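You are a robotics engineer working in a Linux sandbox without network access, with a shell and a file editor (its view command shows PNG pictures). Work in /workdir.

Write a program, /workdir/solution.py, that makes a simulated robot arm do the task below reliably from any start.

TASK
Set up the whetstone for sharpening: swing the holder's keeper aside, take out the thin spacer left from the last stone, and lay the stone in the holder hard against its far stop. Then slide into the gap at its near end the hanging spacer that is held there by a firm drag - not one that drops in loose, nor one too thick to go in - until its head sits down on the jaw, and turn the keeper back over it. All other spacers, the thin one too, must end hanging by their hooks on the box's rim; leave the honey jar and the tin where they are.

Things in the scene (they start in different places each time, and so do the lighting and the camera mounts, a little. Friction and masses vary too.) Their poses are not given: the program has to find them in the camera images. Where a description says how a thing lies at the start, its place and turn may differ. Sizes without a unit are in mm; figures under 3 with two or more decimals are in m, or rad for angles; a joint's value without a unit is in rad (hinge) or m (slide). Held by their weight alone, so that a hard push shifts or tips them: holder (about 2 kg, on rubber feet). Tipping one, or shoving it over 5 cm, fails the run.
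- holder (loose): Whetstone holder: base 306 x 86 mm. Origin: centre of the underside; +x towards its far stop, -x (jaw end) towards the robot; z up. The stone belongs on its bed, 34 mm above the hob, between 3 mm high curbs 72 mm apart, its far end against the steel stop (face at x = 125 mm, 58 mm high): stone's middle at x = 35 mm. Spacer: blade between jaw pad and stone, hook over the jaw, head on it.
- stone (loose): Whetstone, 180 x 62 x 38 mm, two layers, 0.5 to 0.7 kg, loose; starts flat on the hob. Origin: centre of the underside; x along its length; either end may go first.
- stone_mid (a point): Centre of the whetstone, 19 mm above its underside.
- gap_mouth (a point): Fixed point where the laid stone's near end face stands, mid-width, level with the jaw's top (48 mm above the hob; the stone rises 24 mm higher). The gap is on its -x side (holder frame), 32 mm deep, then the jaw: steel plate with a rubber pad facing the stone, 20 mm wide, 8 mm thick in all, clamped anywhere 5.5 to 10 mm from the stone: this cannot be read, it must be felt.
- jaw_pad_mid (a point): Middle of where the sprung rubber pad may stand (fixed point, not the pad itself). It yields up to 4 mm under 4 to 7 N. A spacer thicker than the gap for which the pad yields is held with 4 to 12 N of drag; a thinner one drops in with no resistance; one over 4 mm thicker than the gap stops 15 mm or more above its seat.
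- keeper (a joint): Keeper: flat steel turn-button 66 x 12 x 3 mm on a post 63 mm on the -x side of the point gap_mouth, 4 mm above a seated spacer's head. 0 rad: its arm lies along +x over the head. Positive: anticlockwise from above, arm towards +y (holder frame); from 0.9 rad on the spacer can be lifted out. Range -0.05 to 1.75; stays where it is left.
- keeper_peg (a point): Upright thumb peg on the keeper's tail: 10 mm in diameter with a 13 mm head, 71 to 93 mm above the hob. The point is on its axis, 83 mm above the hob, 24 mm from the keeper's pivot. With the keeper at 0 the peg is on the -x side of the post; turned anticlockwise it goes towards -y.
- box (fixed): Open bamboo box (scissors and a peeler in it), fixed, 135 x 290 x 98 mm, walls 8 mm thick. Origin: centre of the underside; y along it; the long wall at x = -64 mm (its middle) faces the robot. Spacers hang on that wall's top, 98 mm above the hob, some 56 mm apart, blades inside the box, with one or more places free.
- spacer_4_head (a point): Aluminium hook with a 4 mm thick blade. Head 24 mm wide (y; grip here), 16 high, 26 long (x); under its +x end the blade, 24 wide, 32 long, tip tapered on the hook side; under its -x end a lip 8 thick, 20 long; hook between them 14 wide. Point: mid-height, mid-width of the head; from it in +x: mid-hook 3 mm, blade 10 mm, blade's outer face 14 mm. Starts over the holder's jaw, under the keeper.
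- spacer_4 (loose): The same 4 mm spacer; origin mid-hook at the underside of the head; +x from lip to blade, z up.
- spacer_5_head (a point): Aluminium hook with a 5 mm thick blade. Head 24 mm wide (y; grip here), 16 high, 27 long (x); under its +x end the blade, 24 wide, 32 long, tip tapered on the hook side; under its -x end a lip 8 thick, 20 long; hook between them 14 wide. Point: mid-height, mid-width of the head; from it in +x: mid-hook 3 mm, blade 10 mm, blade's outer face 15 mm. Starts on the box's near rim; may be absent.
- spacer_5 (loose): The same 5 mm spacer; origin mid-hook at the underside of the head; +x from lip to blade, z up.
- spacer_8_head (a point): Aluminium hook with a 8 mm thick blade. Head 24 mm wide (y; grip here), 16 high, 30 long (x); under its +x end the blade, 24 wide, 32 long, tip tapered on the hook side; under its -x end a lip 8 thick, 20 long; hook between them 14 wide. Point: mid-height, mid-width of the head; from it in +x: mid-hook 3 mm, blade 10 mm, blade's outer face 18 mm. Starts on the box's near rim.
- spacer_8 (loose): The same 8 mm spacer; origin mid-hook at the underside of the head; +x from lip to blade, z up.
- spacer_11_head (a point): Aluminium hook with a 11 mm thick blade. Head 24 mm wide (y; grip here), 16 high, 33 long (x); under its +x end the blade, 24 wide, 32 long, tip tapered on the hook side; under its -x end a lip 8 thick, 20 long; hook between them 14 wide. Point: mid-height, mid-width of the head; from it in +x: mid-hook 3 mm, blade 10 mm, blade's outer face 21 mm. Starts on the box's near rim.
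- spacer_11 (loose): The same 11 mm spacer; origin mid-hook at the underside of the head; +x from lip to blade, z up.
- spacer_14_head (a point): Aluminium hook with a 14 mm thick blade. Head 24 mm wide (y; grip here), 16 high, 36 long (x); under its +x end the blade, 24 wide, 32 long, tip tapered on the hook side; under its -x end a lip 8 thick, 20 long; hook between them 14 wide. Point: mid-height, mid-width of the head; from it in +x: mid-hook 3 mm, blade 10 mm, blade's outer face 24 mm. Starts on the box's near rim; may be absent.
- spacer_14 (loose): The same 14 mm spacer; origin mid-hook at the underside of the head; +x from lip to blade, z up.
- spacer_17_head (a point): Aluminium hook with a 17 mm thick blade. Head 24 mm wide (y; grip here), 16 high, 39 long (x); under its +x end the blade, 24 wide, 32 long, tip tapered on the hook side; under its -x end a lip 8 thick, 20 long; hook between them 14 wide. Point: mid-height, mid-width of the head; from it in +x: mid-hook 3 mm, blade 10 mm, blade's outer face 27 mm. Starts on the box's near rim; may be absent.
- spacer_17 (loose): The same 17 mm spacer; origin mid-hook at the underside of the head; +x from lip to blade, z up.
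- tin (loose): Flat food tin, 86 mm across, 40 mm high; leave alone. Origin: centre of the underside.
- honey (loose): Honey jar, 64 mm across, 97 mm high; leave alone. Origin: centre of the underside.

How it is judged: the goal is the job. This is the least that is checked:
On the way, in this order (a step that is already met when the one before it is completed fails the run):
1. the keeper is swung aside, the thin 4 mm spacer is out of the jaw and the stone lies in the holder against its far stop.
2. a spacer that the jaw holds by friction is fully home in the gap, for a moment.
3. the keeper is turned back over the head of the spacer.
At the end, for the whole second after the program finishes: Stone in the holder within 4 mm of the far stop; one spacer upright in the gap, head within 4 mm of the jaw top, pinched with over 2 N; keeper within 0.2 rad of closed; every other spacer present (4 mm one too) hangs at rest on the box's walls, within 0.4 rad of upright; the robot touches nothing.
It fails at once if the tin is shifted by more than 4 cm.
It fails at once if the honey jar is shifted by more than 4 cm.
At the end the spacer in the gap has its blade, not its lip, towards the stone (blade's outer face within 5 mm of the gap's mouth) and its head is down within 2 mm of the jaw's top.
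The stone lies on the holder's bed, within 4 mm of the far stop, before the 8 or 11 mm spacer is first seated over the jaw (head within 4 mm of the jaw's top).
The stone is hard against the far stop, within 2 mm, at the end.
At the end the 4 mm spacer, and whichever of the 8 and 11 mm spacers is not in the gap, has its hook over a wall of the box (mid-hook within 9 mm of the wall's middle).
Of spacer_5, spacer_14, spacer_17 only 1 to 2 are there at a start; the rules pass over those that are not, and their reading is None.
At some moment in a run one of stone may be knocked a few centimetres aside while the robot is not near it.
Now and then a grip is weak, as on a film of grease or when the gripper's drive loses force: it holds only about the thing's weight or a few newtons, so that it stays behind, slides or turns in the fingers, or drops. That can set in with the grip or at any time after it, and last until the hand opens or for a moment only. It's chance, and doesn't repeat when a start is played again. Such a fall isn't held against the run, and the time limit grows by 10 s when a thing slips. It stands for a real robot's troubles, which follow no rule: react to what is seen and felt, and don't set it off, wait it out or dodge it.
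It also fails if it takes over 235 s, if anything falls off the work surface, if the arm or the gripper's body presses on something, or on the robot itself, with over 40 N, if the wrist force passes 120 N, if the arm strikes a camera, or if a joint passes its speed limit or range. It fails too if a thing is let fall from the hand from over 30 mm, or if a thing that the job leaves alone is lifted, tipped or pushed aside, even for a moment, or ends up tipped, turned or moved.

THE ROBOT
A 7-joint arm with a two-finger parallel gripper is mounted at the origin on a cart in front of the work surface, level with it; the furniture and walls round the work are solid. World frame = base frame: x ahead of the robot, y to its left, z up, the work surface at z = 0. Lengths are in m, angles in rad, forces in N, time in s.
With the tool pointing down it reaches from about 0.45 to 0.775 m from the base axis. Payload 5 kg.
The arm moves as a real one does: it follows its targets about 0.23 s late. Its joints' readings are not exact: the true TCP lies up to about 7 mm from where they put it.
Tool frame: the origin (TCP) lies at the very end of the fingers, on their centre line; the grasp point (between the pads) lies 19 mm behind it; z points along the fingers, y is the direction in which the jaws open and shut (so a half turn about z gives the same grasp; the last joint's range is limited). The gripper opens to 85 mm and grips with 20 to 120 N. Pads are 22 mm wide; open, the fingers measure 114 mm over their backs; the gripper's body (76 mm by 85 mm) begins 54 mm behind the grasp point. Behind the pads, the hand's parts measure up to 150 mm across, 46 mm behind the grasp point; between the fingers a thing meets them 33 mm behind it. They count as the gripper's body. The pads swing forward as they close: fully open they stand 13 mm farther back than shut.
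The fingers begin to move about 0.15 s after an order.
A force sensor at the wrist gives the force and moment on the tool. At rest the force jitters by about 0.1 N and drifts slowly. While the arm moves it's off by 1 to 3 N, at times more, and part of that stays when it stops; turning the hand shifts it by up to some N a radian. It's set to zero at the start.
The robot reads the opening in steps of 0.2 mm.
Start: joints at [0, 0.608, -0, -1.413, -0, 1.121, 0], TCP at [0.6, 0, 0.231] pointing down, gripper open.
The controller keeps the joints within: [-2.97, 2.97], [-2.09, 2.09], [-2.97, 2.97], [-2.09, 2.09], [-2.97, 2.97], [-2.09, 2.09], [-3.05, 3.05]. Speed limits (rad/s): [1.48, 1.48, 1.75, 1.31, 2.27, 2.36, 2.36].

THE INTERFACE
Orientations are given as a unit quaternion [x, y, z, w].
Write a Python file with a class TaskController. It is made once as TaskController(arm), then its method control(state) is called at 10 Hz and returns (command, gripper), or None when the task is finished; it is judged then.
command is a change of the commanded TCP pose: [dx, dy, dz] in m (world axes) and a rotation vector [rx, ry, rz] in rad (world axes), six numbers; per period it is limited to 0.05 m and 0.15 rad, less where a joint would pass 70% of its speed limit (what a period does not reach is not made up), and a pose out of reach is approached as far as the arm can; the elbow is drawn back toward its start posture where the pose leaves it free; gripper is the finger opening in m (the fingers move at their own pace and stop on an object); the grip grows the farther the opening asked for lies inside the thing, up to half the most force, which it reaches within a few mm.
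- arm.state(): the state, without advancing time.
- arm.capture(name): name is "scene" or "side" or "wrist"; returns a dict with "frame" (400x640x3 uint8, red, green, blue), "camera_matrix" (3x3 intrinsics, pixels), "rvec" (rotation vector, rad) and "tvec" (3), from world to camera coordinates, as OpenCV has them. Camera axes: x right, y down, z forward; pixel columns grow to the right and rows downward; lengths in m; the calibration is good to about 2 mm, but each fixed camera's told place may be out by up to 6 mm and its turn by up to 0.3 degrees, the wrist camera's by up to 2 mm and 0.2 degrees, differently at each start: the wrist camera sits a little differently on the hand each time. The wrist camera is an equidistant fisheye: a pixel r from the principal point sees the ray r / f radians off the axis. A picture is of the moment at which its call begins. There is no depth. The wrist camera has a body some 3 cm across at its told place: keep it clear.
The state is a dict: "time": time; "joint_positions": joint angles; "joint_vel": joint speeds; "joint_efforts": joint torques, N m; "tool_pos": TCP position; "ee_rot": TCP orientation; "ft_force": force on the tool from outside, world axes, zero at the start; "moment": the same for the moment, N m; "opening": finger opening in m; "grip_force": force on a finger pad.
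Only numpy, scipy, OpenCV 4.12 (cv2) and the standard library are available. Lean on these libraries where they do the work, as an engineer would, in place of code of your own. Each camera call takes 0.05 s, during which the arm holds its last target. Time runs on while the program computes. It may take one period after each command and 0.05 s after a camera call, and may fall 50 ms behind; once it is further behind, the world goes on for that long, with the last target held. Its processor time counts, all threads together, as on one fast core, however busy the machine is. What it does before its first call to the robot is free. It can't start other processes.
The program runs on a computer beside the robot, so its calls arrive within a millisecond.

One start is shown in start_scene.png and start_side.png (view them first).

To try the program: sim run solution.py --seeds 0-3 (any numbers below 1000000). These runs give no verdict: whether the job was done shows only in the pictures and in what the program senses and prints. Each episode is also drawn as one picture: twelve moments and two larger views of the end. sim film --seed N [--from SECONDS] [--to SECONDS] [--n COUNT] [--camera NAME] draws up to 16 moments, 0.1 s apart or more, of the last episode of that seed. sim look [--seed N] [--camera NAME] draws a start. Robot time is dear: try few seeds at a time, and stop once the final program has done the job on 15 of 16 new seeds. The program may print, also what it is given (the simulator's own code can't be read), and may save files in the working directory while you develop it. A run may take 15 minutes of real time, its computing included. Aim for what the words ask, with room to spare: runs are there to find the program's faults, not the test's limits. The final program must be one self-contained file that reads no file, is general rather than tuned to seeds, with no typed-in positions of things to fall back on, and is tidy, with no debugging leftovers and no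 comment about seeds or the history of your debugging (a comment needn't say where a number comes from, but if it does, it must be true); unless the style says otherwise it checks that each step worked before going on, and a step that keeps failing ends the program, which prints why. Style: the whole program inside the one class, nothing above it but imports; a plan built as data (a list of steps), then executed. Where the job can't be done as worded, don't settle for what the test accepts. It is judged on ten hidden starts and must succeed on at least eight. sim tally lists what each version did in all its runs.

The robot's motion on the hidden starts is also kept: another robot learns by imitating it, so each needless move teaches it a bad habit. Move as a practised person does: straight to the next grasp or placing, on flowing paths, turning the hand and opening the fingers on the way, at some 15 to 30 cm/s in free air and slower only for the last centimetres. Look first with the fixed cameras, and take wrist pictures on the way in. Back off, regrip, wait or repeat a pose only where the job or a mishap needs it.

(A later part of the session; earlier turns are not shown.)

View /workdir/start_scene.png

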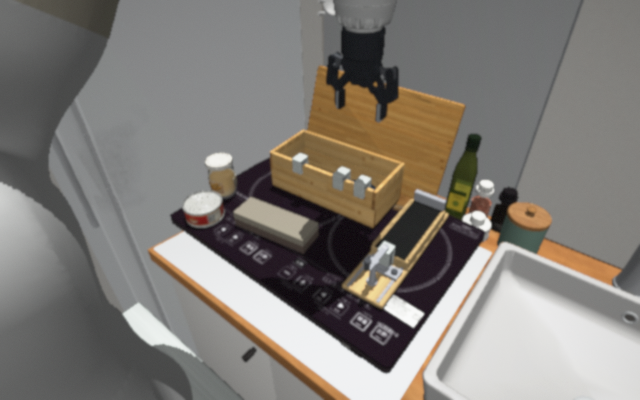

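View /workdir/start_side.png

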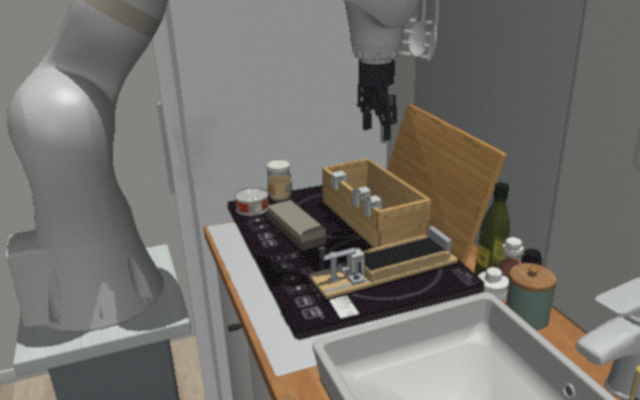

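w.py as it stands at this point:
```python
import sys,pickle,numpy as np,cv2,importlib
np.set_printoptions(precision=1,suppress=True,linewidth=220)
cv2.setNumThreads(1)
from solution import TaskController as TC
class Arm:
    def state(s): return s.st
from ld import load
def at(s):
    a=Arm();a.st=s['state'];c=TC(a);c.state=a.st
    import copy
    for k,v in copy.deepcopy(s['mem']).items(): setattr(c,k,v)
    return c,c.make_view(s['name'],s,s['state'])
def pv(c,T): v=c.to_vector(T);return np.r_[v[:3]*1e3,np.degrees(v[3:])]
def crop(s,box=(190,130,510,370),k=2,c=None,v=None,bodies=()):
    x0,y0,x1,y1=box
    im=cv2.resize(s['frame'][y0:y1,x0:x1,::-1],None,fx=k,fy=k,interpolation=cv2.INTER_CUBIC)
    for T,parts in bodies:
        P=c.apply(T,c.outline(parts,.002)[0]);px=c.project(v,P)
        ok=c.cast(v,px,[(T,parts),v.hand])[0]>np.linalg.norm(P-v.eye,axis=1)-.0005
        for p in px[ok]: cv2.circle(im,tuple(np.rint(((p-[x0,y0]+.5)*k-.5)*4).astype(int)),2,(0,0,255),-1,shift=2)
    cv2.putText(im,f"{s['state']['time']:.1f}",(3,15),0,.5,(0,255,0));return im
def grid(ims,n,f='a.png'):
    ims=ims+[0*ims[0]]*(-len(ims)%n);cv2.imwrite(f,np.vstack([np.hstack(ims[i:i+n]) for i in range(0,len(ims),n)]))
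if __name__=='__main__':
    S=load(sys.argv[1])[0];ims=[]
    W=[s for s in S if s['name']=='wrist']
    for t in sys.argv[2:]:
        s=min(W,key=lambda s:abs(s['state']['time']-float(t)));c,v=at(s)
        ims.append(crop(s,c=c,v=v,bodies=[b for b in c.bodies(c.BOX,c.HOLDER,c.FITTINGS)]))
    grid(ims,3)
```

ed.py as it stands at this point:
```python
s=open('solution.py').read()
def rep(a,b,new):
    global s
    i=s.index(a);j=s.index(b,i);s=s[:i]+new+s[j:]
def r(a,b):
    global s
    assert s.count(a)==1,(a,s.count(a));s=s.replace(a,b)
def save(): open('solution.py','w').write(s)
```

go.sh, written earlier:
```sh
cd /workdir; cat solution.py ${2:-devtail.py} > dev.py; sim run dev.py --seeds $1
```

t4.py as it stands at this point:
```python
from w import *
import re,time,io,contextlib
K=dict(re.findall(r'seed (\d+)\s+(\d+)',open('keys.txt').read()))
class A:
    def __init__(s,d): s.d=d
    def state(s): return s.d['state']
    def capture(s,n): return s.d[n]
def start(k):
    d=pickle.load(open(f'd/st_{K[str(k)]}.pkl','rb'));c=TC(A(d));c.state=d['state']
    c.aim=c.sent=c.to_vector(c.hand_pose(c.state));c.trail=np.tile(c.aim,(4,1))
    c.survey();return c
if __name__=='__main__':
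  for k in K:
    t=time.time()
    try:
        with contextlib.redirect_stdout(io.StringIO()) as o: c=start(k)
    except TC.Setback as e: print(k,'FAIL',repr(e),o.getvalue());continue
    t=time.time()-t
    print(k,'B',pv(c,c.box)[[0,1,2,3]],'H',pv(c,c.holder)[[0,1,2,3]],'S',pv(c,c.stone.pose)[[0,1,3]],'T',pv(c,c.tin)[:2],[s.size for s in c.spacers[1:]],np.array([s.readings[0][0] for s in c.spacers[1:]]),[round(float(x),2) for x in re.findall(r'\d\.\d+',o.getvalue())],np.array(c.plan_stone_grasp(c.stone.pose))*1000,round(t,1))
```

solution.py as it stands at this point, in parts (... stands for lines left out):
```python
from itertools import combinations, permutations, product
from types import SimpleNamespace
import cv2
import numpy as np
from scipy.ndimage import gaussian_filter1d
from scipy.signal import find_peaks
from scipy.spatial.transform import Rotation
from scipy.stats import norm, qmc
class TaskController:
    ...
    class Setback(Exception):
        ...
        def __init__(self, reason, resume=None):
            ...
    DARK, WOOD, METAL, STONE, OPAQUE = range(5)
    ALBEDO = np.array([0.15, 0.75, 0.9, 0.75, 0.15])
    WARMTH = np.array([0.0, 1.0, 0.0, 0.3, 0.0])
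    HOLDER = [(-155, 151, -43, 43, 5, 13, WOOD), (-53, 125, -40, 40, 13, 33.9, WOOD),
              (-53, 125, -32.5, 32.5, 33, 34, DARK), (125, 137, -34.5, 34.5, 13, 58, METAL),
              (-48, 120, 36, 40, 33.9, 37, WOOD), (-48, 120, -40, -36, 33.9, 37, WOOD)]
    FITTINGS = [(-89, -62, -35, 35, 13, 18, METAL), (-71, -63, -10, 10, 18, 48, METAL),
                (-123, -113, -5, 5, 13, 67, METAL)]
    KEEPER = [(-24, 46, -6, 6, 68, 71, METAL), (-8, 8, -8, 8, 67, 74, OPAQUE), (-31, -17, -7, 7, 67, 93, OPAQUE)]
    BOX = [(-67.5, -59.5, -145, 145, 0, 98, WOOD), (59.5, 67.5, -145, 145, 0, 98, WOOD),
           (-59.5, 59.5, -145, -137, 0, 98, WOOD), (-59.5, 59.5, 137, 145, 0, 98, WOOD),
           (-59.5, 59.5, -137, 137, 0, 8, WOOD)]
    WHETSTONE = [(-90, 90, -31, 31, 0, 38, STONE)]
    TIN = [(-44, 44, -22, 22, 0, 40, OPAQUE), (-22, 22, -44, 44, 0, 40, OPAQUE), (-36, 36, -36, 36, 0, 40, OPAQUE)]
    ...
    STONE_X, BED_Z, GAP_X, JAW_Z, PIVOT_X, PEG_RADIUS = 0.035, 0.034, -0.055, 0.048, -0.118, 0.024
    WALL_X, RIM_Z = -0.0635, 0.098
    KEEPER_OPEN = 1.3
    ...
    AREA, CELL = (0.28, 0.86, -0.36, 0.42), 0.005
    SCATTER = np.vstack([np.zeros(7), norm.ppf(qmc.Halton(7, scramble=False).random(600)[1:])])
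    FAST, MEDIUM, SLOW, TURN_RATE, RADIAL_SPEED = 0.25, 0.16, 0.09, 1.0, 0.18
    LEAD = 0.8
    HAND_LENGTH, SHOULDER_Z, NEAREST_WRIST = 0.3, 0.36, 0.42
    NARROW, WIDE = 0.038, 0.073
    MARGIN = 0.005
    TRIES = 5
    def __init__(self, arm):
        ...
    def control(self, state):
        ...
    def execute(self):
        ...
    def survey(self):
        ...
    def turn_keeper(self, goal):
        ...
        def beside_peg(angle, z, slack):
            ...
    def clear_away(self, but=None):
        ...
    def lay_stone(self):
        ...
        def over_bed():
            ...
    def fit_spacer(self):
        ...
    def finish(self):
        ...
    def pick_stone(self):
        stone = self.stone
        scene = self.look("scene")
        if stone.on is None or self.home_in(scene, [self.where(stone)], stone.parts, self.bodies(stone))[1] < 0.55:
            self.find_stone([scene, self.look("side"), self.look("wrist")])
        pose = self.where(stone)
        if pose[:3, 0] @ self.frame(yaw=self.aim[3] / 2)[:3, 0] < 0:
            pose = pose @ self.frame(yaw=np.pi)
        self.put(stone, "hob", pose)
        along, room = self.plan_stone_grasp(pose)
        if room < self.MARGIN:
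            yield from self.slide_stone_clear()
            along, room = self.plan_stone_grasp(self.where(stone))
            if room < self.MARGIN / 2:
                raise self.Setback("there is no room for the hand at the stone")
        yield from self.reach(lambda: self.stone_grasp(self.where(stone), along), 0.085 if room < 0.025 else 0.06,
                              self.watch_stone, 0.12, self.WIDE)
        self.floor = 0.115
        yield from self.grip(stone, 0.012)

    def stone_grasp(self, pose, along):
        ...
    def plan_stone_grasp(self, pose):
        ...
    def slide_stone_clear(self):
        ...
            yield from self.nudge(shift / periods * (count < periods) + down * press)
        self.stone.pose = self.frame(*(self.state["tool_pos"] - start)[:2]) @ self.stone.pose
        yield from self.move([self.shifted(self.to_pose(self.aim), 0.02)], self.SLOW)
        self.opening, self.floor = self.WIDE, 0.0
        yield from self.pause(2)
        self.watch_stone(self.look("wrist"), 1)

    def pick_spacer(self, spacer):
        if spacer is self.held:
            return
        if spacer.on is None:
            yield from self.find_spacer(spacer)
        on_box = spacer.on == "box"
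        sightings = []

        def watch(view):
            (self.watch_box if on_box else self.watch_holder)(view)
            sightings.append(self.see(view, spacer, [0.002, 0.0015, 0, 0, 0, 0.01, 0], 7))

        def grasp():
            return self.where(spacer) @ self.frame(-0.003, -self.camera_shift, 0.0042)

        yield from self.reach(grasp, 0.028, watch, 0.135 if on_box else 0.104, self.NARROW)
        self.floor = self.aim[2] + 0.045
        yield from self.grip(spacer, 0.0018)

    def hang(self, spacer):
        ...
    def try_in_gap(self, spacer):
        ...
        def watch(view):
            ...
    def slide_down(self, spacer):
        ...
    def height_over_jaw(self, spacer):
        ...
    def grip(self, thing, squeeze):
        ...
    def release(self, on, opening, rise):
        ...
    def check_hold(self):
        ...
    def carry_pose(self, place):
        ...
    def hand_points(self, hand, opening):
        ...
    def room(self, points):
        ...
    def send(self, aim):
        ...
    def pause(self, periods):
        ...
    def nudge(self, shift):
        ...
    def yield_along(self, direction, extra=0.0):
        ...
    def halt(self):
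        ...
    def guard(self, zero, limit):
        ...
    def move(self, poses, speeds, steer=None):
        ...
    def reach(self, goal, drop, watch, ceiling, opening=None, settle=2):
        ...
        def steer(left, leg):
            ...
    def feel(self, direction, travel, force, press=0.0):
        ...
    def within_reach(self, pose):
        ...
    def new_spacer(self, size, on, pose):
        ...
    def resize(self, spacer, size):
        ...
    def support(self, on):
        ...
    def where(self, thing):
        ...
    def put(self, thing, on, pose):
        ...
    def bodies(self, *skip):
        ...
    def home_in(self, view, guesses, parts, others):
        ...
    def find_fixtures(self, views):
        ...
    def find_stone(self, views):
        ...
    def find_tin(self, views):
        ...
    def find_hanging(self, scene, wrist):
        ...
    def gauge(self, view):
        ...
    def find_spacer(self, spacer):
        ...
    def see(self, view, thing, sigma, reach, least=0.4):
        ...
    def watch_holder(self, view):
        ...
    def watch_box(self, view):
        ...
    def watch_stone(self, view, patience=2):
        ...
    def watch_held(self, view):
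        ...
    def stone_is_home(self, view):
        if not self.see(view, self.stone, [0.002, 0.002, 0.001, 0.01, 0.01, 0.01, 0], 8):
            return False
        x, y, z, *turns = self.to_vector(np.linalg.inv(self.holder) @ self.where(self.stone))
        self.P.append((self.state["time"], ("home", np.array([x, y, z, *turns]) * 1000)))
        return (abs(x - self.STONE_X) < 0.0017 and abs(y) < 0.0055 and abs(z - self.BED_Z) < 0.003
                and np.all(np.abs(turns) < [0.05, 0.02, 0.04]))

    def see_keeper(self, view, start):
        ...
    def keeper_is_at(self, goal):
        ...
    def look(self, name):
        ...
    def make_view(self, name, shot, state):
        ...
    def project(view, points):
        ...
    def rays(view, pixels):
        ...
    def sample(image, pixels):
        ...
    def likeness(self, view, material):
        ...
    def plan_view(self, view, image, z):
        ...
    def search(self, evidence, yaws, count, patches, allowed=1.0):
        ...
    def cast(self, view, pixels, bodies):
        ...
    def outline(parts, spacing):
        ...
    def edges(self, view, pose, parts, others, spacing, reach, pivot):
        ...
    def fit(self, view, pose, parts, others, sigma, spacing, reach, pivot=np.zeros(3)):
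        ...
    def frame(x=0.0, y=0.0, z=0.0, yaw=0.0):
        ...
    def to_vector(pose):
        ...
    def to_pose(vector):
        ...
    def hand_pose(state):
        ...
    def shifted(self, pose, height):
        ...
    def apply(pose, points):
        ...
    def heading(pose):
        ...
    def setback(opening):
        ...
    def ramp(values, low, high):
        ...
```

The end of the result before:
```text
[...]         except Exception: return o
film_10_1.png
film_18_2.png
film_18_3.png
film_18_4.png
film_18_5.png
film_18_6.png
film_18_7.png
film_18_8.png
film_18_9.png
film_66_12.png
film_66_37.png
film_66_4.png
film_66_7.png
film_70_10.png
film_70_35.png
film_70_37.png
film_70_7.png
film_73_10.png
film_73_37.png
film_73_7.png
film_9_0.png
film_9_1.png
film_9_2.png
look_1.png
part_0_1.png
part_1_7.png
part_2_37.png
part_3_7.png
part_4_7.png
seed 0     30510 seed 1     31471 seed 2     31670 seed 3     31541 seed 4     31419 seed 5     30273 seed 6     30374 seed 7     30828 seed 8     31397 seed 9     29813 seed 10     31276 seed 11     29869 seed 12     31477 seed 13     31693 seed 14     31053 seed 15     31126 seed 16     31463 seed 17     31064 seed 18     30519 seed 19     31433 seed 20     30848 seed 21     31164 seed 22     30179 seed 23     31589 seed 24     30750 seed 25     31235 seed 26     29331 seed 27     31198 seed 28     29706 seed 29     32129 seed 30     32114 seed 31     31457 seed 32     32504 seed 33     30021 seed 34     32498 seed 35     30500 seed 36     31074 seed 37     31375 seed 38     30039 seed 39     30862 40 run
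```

```bash
cd /workdir && cat > t7.py <<'E'
from t4 import *
out={}
for k in K:
    with contextlib.redirect_stdout(io.StringIO()) as o: c=start(k)
    pose=c.where(c.stone)
    if pose[1,0]<0: pose=pose@c.frame(yaw=np.pi)
    rel=pv(c,np.linalg.inv(c.box)@pose)
    rooms=[c.room(c.hand_points(c.stone_grasp(pose,a/1000),c.WIDE))*1e3 for a in (-70,-50,-30,-15,0,15,30,50,70)]
    print(k,'S',pv(c,pose)[[0,1,3]],'rel',rel[[0,1,3]]+[67.5,0,0],'sp',np.array([s.pose[1,3]*1e3 for s in c.spacers[1:]]).round(),'\n      ',np.array(rooms))
    out[k]={n:getattr(c,n) for n in ('holder','box','stone','spacers','tin')}
pickle.dump(out,open('d/world.pkl','wb'))
E
python3 t7.py
```

```text
0 S [418.8  96.3  39.2] rel [-125.9  -35.8   36.1] sp [-110.  -58.  114.] 
       [79.1 76.4 66.4 57.5 48.  37.1 29.1 23.4  8. ]
1 S [414.3  52.1  71.5] rel [-137.6  -85.2   72. ] sp [-113.    0.  112.] 
       [61.3 69.2 62.4 59.2 56.  55.1 55.1 52.5 37.4]
2 S [441.9  13.2  49.1] rel [-120.6  -56.8   53.9] sp [-112.  -57.   56.  110.] 
       [35.2 43.8 57.2 53.7 46.9 36.8 27.4 15.5 12. ]
3 S [412.8  95.6  99.8] rel [-136.3  -32.9  103.3] sp [ -2.  56. 111.] 
       [50.  54.7 56.5 56.2 56.1 57.3 59.  59.  43.2]
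4 S [480.3  19.8  83.7] rel [-87.9 -40.1  86.9] sp [-108.    1.   56.] 
       [10.   9.9 13.2 19.1 18.3  7.3  4.4  4.   3.7]
5 S [412.5  69.3 101.8] rel [-124.6  -61.7  106.8] sp [-109.  -55.    3.] 
       [22.7 28.3 36.7 38.3 42.6 47.  53.9 57.  59. ]
6 S [446.6  99.  135. ] rel [-118.4  -42.7  136.4] sp [-109.   -3.   53.  113.] 
       [10.5 24.6 28.5 38.3 49.2 60.1 59.  54.4 34.5]
7 S [505.8  -8.6 107.9] rel [ -70.  -118.4  103.7] sp [-112.  -55.    1.] 
       [12.4  0.   0.   0.   0.   0.   0.   0.   4.3]
8 S [423.5 113.3  71.5] rel [-144.8   24.6   72.7] sp [-109.  -55.   -1.] 
       [80.7 77.9 71.5 67.1 59.  54.3 40.  21.1  9.9]
9 S [422.9  27.8 134.4] rel [-135.3  -80.9  129.2] sp [-108.  -58.    4.] 
       [17.3 31.5 42.4 52.  61.6 71.3 79.3 87.5 78.7]
10 S [489.1  46.8  95.2] rel [-78.5   0.4  90.8] sp [-59.  54. 109.] 
       [0.  0.  5.5 9.1 9.3 9.5 0.  0.  0. ]
11 S [424.5  33.3 127.3] rel [-125.6  -96.9  131.2] sp [-115.  -53.   54.  112.] 
       [ 6.1 19.7 35.6 43.5 52.7 62.6 71.4 84.2 79.1]
12 S [437.6  19.3  75.7] rel [-85.7 -85.1  79.8] sp [-113.  -58.  114.] 
       [29.1 15.6  9.   6.4  6.8  0.6  0.   0.   3.1]
13 S [423.7  61.1  95.1] rel [-112.8 -104.1  100.4] sp [-109.    4.   52.  110.] 
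       [34.4 26.6 26.9 27.4 30.3 34.  42.3 49.1 47.3]
14 S [425.4  48.4 166.6] rel [-125.5  -74.1  163.7] sp [-52.   0.  53. 116.] 
       [ 0.  17.4 36.6 51.  65.5 79.2 89.5 89.7 83.9]
15 S [456.2  85.6  64.7] rel [-98.3 -63.   66.1] sp [-116.    0.   55.] 
       [48.6 38.  29.9 26.2 26.3 23.9 17.8  9.7  1.5]
16 S [440.1  51.  116.8] rel [-115.7  -29.7  112.3] sp [-108.   58.  108.] 
       [17.8 27.9 35.5 41.2 46.9 52.6 55.3 55.7 59. ]
17 S [413.2 108.5  86.3] rel [-161.8   25.2   84.8] sp [-109.  -60.    1.   55.] 
       [85.  84.2 82.6 81.4 80.3 66.8 59.  56.  36.2]
18 S [447.6  86.2  47.7] rel [-125.6  -48.9   46.5] sp [-108.  -55.    2.  111.] 
       [41.6 54.2 68.7 58.4 48.4 41.2 34.3 20.6  7.9]
19 S [410.8  75.8 120.7] rel [-165.4  -33.5  120.1] sp [-110.    2.  112.] 
       [58.7 72.7 76.5 80.5 86.9 81.4 66.8 57.5 49.7]
20 S [446.8  49.   87. ] rel [-109.2  -44.    81. ] sp [-115.  -57.    1.  110.] 
       [37.6 35.9 31.5 29.  26.8 26.8 22.4 19.2 18.2]
21 S [449.3 -17.5 142.3] rel [ -96.3 -167.6  146.3] sp [-52.  -0.  58. 114.] 
       [ 4.   5.6 22.3 32.6 41.6 53.3 65.8 79.5 89.8]
22 S [447.2  85.7 103.9] rel [-123.4  -31.7   99.6] sp [-114.  -57.   59.] 
       [29.  34.5 35.8 38.4 42.6 50.9 56.  53.6 53.7]
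23 S [442.5  51.9 152.2] rel [-118.2  -68.5  155.1] sp [-113.  -55.    1.   59.] 
       [ 2.2  7.8 26.  39.6 47.5 53.3 61.4 75.1 63.9]
24 S [463.4 109.5  95.4] rel [-85.4 -18.9  99.8] sp [-109.  -57.   58.  115.] 
       [ 0.   0.   0.   9.8 15.2 17.7 16.4 14.3 15. ]
25 S [436.7  94.8  75.1] rel [-104.1   12.8   71.4] sp [-115.    1.   57.] 
       [54.7 50.5 34.8 26.8 22.1 17.9 17.8  5.9  0.7]
26 S [413.1  53.3  87. ] rel [-148.7  -44.8   90.6] sp [-114.   58.  112.] 
       [64.6 65.1 68.1 73.4 79.6 79.7 79.9 73.  59. ]
27 S [429.9 129.5   9.9] rel [-133.    -7.5   12.9] sp [-113.  -53.   -4.   53.] 
       [21.4 19.  17.2 17.2 17.2 18.3 18.3 18.3 11.4]
28 S [417.7  94.9  79.5] rel [-120.9   10.7   74. ] sp [-108.  -55.   -2.  115.] 
       [55.4 51.3 48.7 43.4 39.4 36.3 36.3 37.1 31.6]
29 S [425.6  90.5 141.8] rel [-149.3  -51.6  142.7] sp [ -0.  57. 111.] 
       [37.4 50.7 62.1 73.1 65.1 59.  48.3 30.  13.7]
30 S [419.  106.5 106.1] rel [-149.9   -4.1  110.2] sp [-56.  -3. 110.] 
       [44.4 51.4 58.3 62.8 59.  59.  46.3 29.1 15.3]
31 S [440.4 104.  102.4] rel [-101.6    3.2  105.9] sp [-112.  -60.   57.  115.] 
       [ 0.3 10.9 23.4 27.5 28.6 28.5 28.6 33.4 39.7]
32 S [461.2 -19.8 149.1] rel [-101.  -156.   146.9] sp [-113.   -4.   53.  111.] 
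       [ 0.   6.2 15.1 27.7 37.2 44.4 45.5 54.9 64.6]
33 S [466.   75.4 104.5] rel [-111.3   38.7  103.8] sp [-116.  -56.    3.  115.] 
       [15.8 17.  21.8 28.4 39.8 43.6 42.4 42.4 45.5]
34 S [442.9  46.4 118.2] rel [-101.    -5.7  113.2] sp [-109.  -57.   52.] 
       [ 0.   8.3 20.7 26.6 30.6 30.6 32.1 39.9 48.8]
35 S [432.2 103.8  96.2] rel [-95.9  24.7  91. ] sp [-116.   -1.   60.  114.] 
       [23.3 15.  15.  15.2 15.6 15.  15.  15.3 16.1]
36 S [412.7  66.2  96.2] rel [-128.1  -39.3   91.4] sp [-114.  -58.   -4.  111.] 
       [44.8 45.3 45.9 45.9 46.3 47.7 47.6 48.  49.8]
37 S [432.   46.1  92. ] rel [-78.9 -23.6  96.6] sp [-59.  -1.  55. 111.] 
       [0.8 0.  0.  3.9 0.  0.  0.  5.5 5.6]
38 S [446.1  20.4  90.1] rel [-113.6 -107.9   89.8] sp [-58.   1.  56. 114.] 
       [49.1 44.7 44.6 44.6 40.9 33.8 32.3 32.3 32.4]
39 S [417.2  84.9  81.9] rel [-112.9  -63.5   84.6] sp [-54.  -2.  58. 113.] 
       [47.1 46.6 40.8 34.  32.  30.7 30.6 26.  24.3]
```

```bash
cd /workdir && cat > t8.py <<'E'
from w import *
from itertools import product
W=pickle.load(open('d/world.pkl','rb'));rng=np.random.default_rng(0)
def mk(k):
    c=TC(Arm())
    import copy
    for n,v in copy.deepcopy(W[k]).items(): setattr(c,n,v)
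    taken=np.array([s.pose[1,3] for s in c.spacers[1:]]);pl=np.arange(-.114,.1145,.001)
    m=np.minimum(np.abs(pl[:,None]-taken).min(1),.051)-.01*pl
    c.spacers[0].on='box';c.spacers[0].pose=c.frame(c.WALL_X,pl[m.argmax()],c.RIM_Z);c.keeper=1.3
    return c
def best(c,pose,al,zs,ys):
    r=[(c.room(c.hand_points(c.within_reach(pose@c.frame(a/1e3,y/1e3,z/1e3)),c.WIDE))*1e3,a,y,z) for a,y,z in product(al,ys,zs)]
    return max(r,key=lambda x:min(x[0],8)-abs(x[1])*.01-abs(x[2])*.1-x[3]*.01)
for k in ('7','37','10','12'):
    c=mk(k);p=c.stone.pose
    if p[1,0]<0:p=p@c.frame(yaw=np.pi)
    print(k,best(c,p,range(-24,25,4),[3],[0]),best(c,p,range(-24,25,4),[3],[-2,0,2]),best(c,p,range(-76,77,4),[3,19],[-2,0,2]))
n=0;R=[]
for k in W:
  for i in range(3):
    c=mk(k);a=rng.uniform(0,6.28);d=rng.uniform(.02,.05)
    p=c.frame(d*np.cos(a),d*np.sin(a))@c.stone.pose@c.frame(yaw=rng.normal(0,.1))
    if p[1,0]<0:p=p@c.frame(yaw=np.pi)
    if c.room(c.apply(p,c.outline(c.WHETSTONE,.02)[0]))<=0: continue
    r=best(c,p,range(-24,25,8),[3],[0])[0]
    R.append((r,best(c,p,range(-76,77,8),[3,19],[-2,0,2])[0] if r<5 else r))
R=np.array(R);print(len(R),(R[:,0]>=5).mean(),(R[:,1]>=3).mean())
E
python3 t8.py
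```

```text
7 (np.float64(3.128046307548208), 20, 0, 3) (np.float64(3.640985526505674), 20, 2, 3) (np.float64(10.461631678945842), -68, 0, 3)
37 (np.float64(2.9064945749228444), -16, 0, 3) (np.float64(3.1436358889151106), -16, -2, 3) (np.float64(8.105996474529746), 64, 2, 3)
10 (np.float64(9.285261680270217), 0, 0, 3) (np.float64(9.285261680270217), 0, 0, 3) (np.float64(9.285261680270217), 0, 0, 3)
12 (np.float64(7.929985914831087), -24, 0, 3) (np.float64(8.709432449139332), 0, 2, 3) (np.float64(8.709432449139332), 0, 2, 3)
102 0.9215686274509803 0.9803921568627451
```

```bash
cd /workdir && cp solution.py v5.py && python3 - <<'E'
from ed import *
import ed
rep('        along, room = self.plan_stone_grasp(pose)\n','    def pick_spacer(self','''        offset, room = self.plan_stone_grasp(pose, 0.024)
        cramped = room < self.MARGIN
        if cramped:
            offset, room = self.plan_stone_grasp(pose, 0.072)
            if room < self.MARGIN / 2:
                raise self.Setback("there is no room for the hand at the stone")
        yield from self.reach(lambda: self.stone_grasp(self.where(stone), offset), 0.085 if room < 0.025 else 0.06,
                              self.watch_stone, 0.12, self.WIDE)
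        self.floor = 0.115
        yield from self.grip(stone, 0.012)
        if cramped:
            yield from self.draw_stone_clear()

    def stone_grasp(self, pose, offset=(0, 0)):
        return self.within_reach(pose @ self.frame(offset[0], offset[1] - self.camera_shift, 0.003))

    def plan_stone_grasp(self, pose, farthest):
        """The offset nearest the stone's middle that leaves the hand room beside the box, and that room."""
        offsets = sorted(product(np.arange(-farthest, farthest + 0.001, 0.008), (0, -0.002, 0.002)),
                         key=lambda offset: abs(offset[0]) + 5 * abs(offset[1]))
        rooms = []
        for offset in offsets:
            rooms.append(self.room(self.hand_points(self.stone_grasp(pose, offset), self.WIDE)))
            if rooms[-1] > self.MARGIN + 0.002:
                break
        return offsets[np.argmax(rooms)], max(rooms)

    def draw_stone_clear(self):
        """Held near one end, the stone is slid the shortest way out from the box and gripped in the middle."""
        stone, hand = self.stone, self.to_pose(self.aim)
        pose = self.where(stone)
        body = self.apply(pose, self.outline(stone.parts, 0.02)[0])
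        for length, bearing in product(np.arange(0.012, 0.07, 0.006), np.arange(0, 2 * np.pi, np.pi / 6)):
            shift = self.frame(length * np.cos(bearing), length * np.sin(bearing))
            hands = [self.hand_points(self.stone_grasp(shift @ pose, (x, 0)), self.WIDE)
                     for x in np.linspace(0, -stone.pose[0, 3], 4)]
            if self.room(np.vstack(hands)) > 2 * self.MARGIN and self.room(self.apply(shift, body)) > self.MARGIN:
                break
        else:
            yield from self.release("hob", self.WIDE, 0.02)
            raise self.Setback("there is no free place to slide the stone to")
        yield from self.move([self.shifted(shift @ hand, 0.001)], self.SLOW)
        yield from self.pause(3)
        yield from self.release("hob", self.WIDE, 0.002)
        yield from self.move([self.stone_grasp(self.where(stone))], self.MEDIUM)
        yield from self.pause(2)
        yield from self.grip(stone, 0.012)

''')
r('''        self.P.append((self.state["time"], ("home", np.array([x, y, z, *turns]) * 1000)))\n''','')
save()
E
sed -i 's/np.array(c.plan_stone_grasp(c.stone.pose))\*1000/c.plan_stone_grasp(c.stone.pose,.024)[1]*1000/' t4.py
python3 - <<'E'
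import time
from t8 import *
c=mk('37');t=time.process_time();print(c.plan_stone_grasp(c.stone.pose,.024),c.plan_stone_grasp(c.stone.pose,.072),time.process_time()-t)
E
sh go.sh 7,37
```

```text
7 (np.float64(3.128046307548208), 20, 0, 3) (np.float64(3.640985526505674), 20, 2, 3) (np.float64(10.461631678945842), -68, 0, 3)
37 (np.float64(2.9064945749228444), -16, 0, 3) (np.float64(3.1436358889151106), -16, -2, 3) (np.float64(8.105996474529746), 64, 2, 3)
10 (np.float64(9.285261680270217), 0, 0, 3) (np.float64(9.285261680270217), 0, 0, 3) (np.float64(9.285261680270217), 0, 0, 3)
12 (np.float64(7.929985914831087), -24, 0, 3) (np.float64(8.709432449139332), 0, 2, 3) (np.float64(8.709432449139332), 0, 2, 3)
102 0.9215686274509803 0.9803921568627451
((np.float64(-0.016), -0.002), np.float64(0.0031436358889151104)) ((np.float64(0.047999999999999904), 0.002), np.float64(0.0075624000268379905)) 0.05975527999999919
seed 7: stopped at 42.52 s: the program stopped with an error, or used up its computing time (42.52 s, 0.17 s of it while the program computed)
  peaks (forces smoothed over 0.04 s; joint_speed as a share of its limit): {'wrist_N': 24.67, 'joint_speed': 0.43}
  printed:
    Traceback (most recent call last):
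      File "/workdir/dev.py", line 972, in control
        pickle.dump((s.S,s.L,s.P,s.F),s.f); s.f.flush(); s.L=[]; s.S=[]; s.P=[]; s.F=[]
        ~~~~~~~~~~~^^^^^^^^^^^^^^^^^^^^^^^
    OSError: [Errno 27] File too large
    log 30828
    fix 0.8021 0.8121 0.7928
    stone 0.643
    keeper 1.2369 0.7021
    24.9 s, fit a spacer: the stone has left its place
    gap 8 loose -0.1392 False 0.0042
seed 37: ran (32.33 s, 0.18 s of it while the program computed)
  peaks (forces smoothed over 0.04 s; joint_speed as a share of its limit): {'wrist_N': 38.36, 'joint_speed': 0.46}
  printed:
    log 31375
    fix 0.8853 0.8124 0.8279
    stone 0.5794
    keeper 1.226 0.7447
    gap 8 held 6.9065 False 0.0002
    keeper 0.0175 0.963
seed 7 drawn, picture: /workdir/pics/film_75_7.png
seed 37 drawn, picture: /workdir/pics/film_75_37.png
2 run
```

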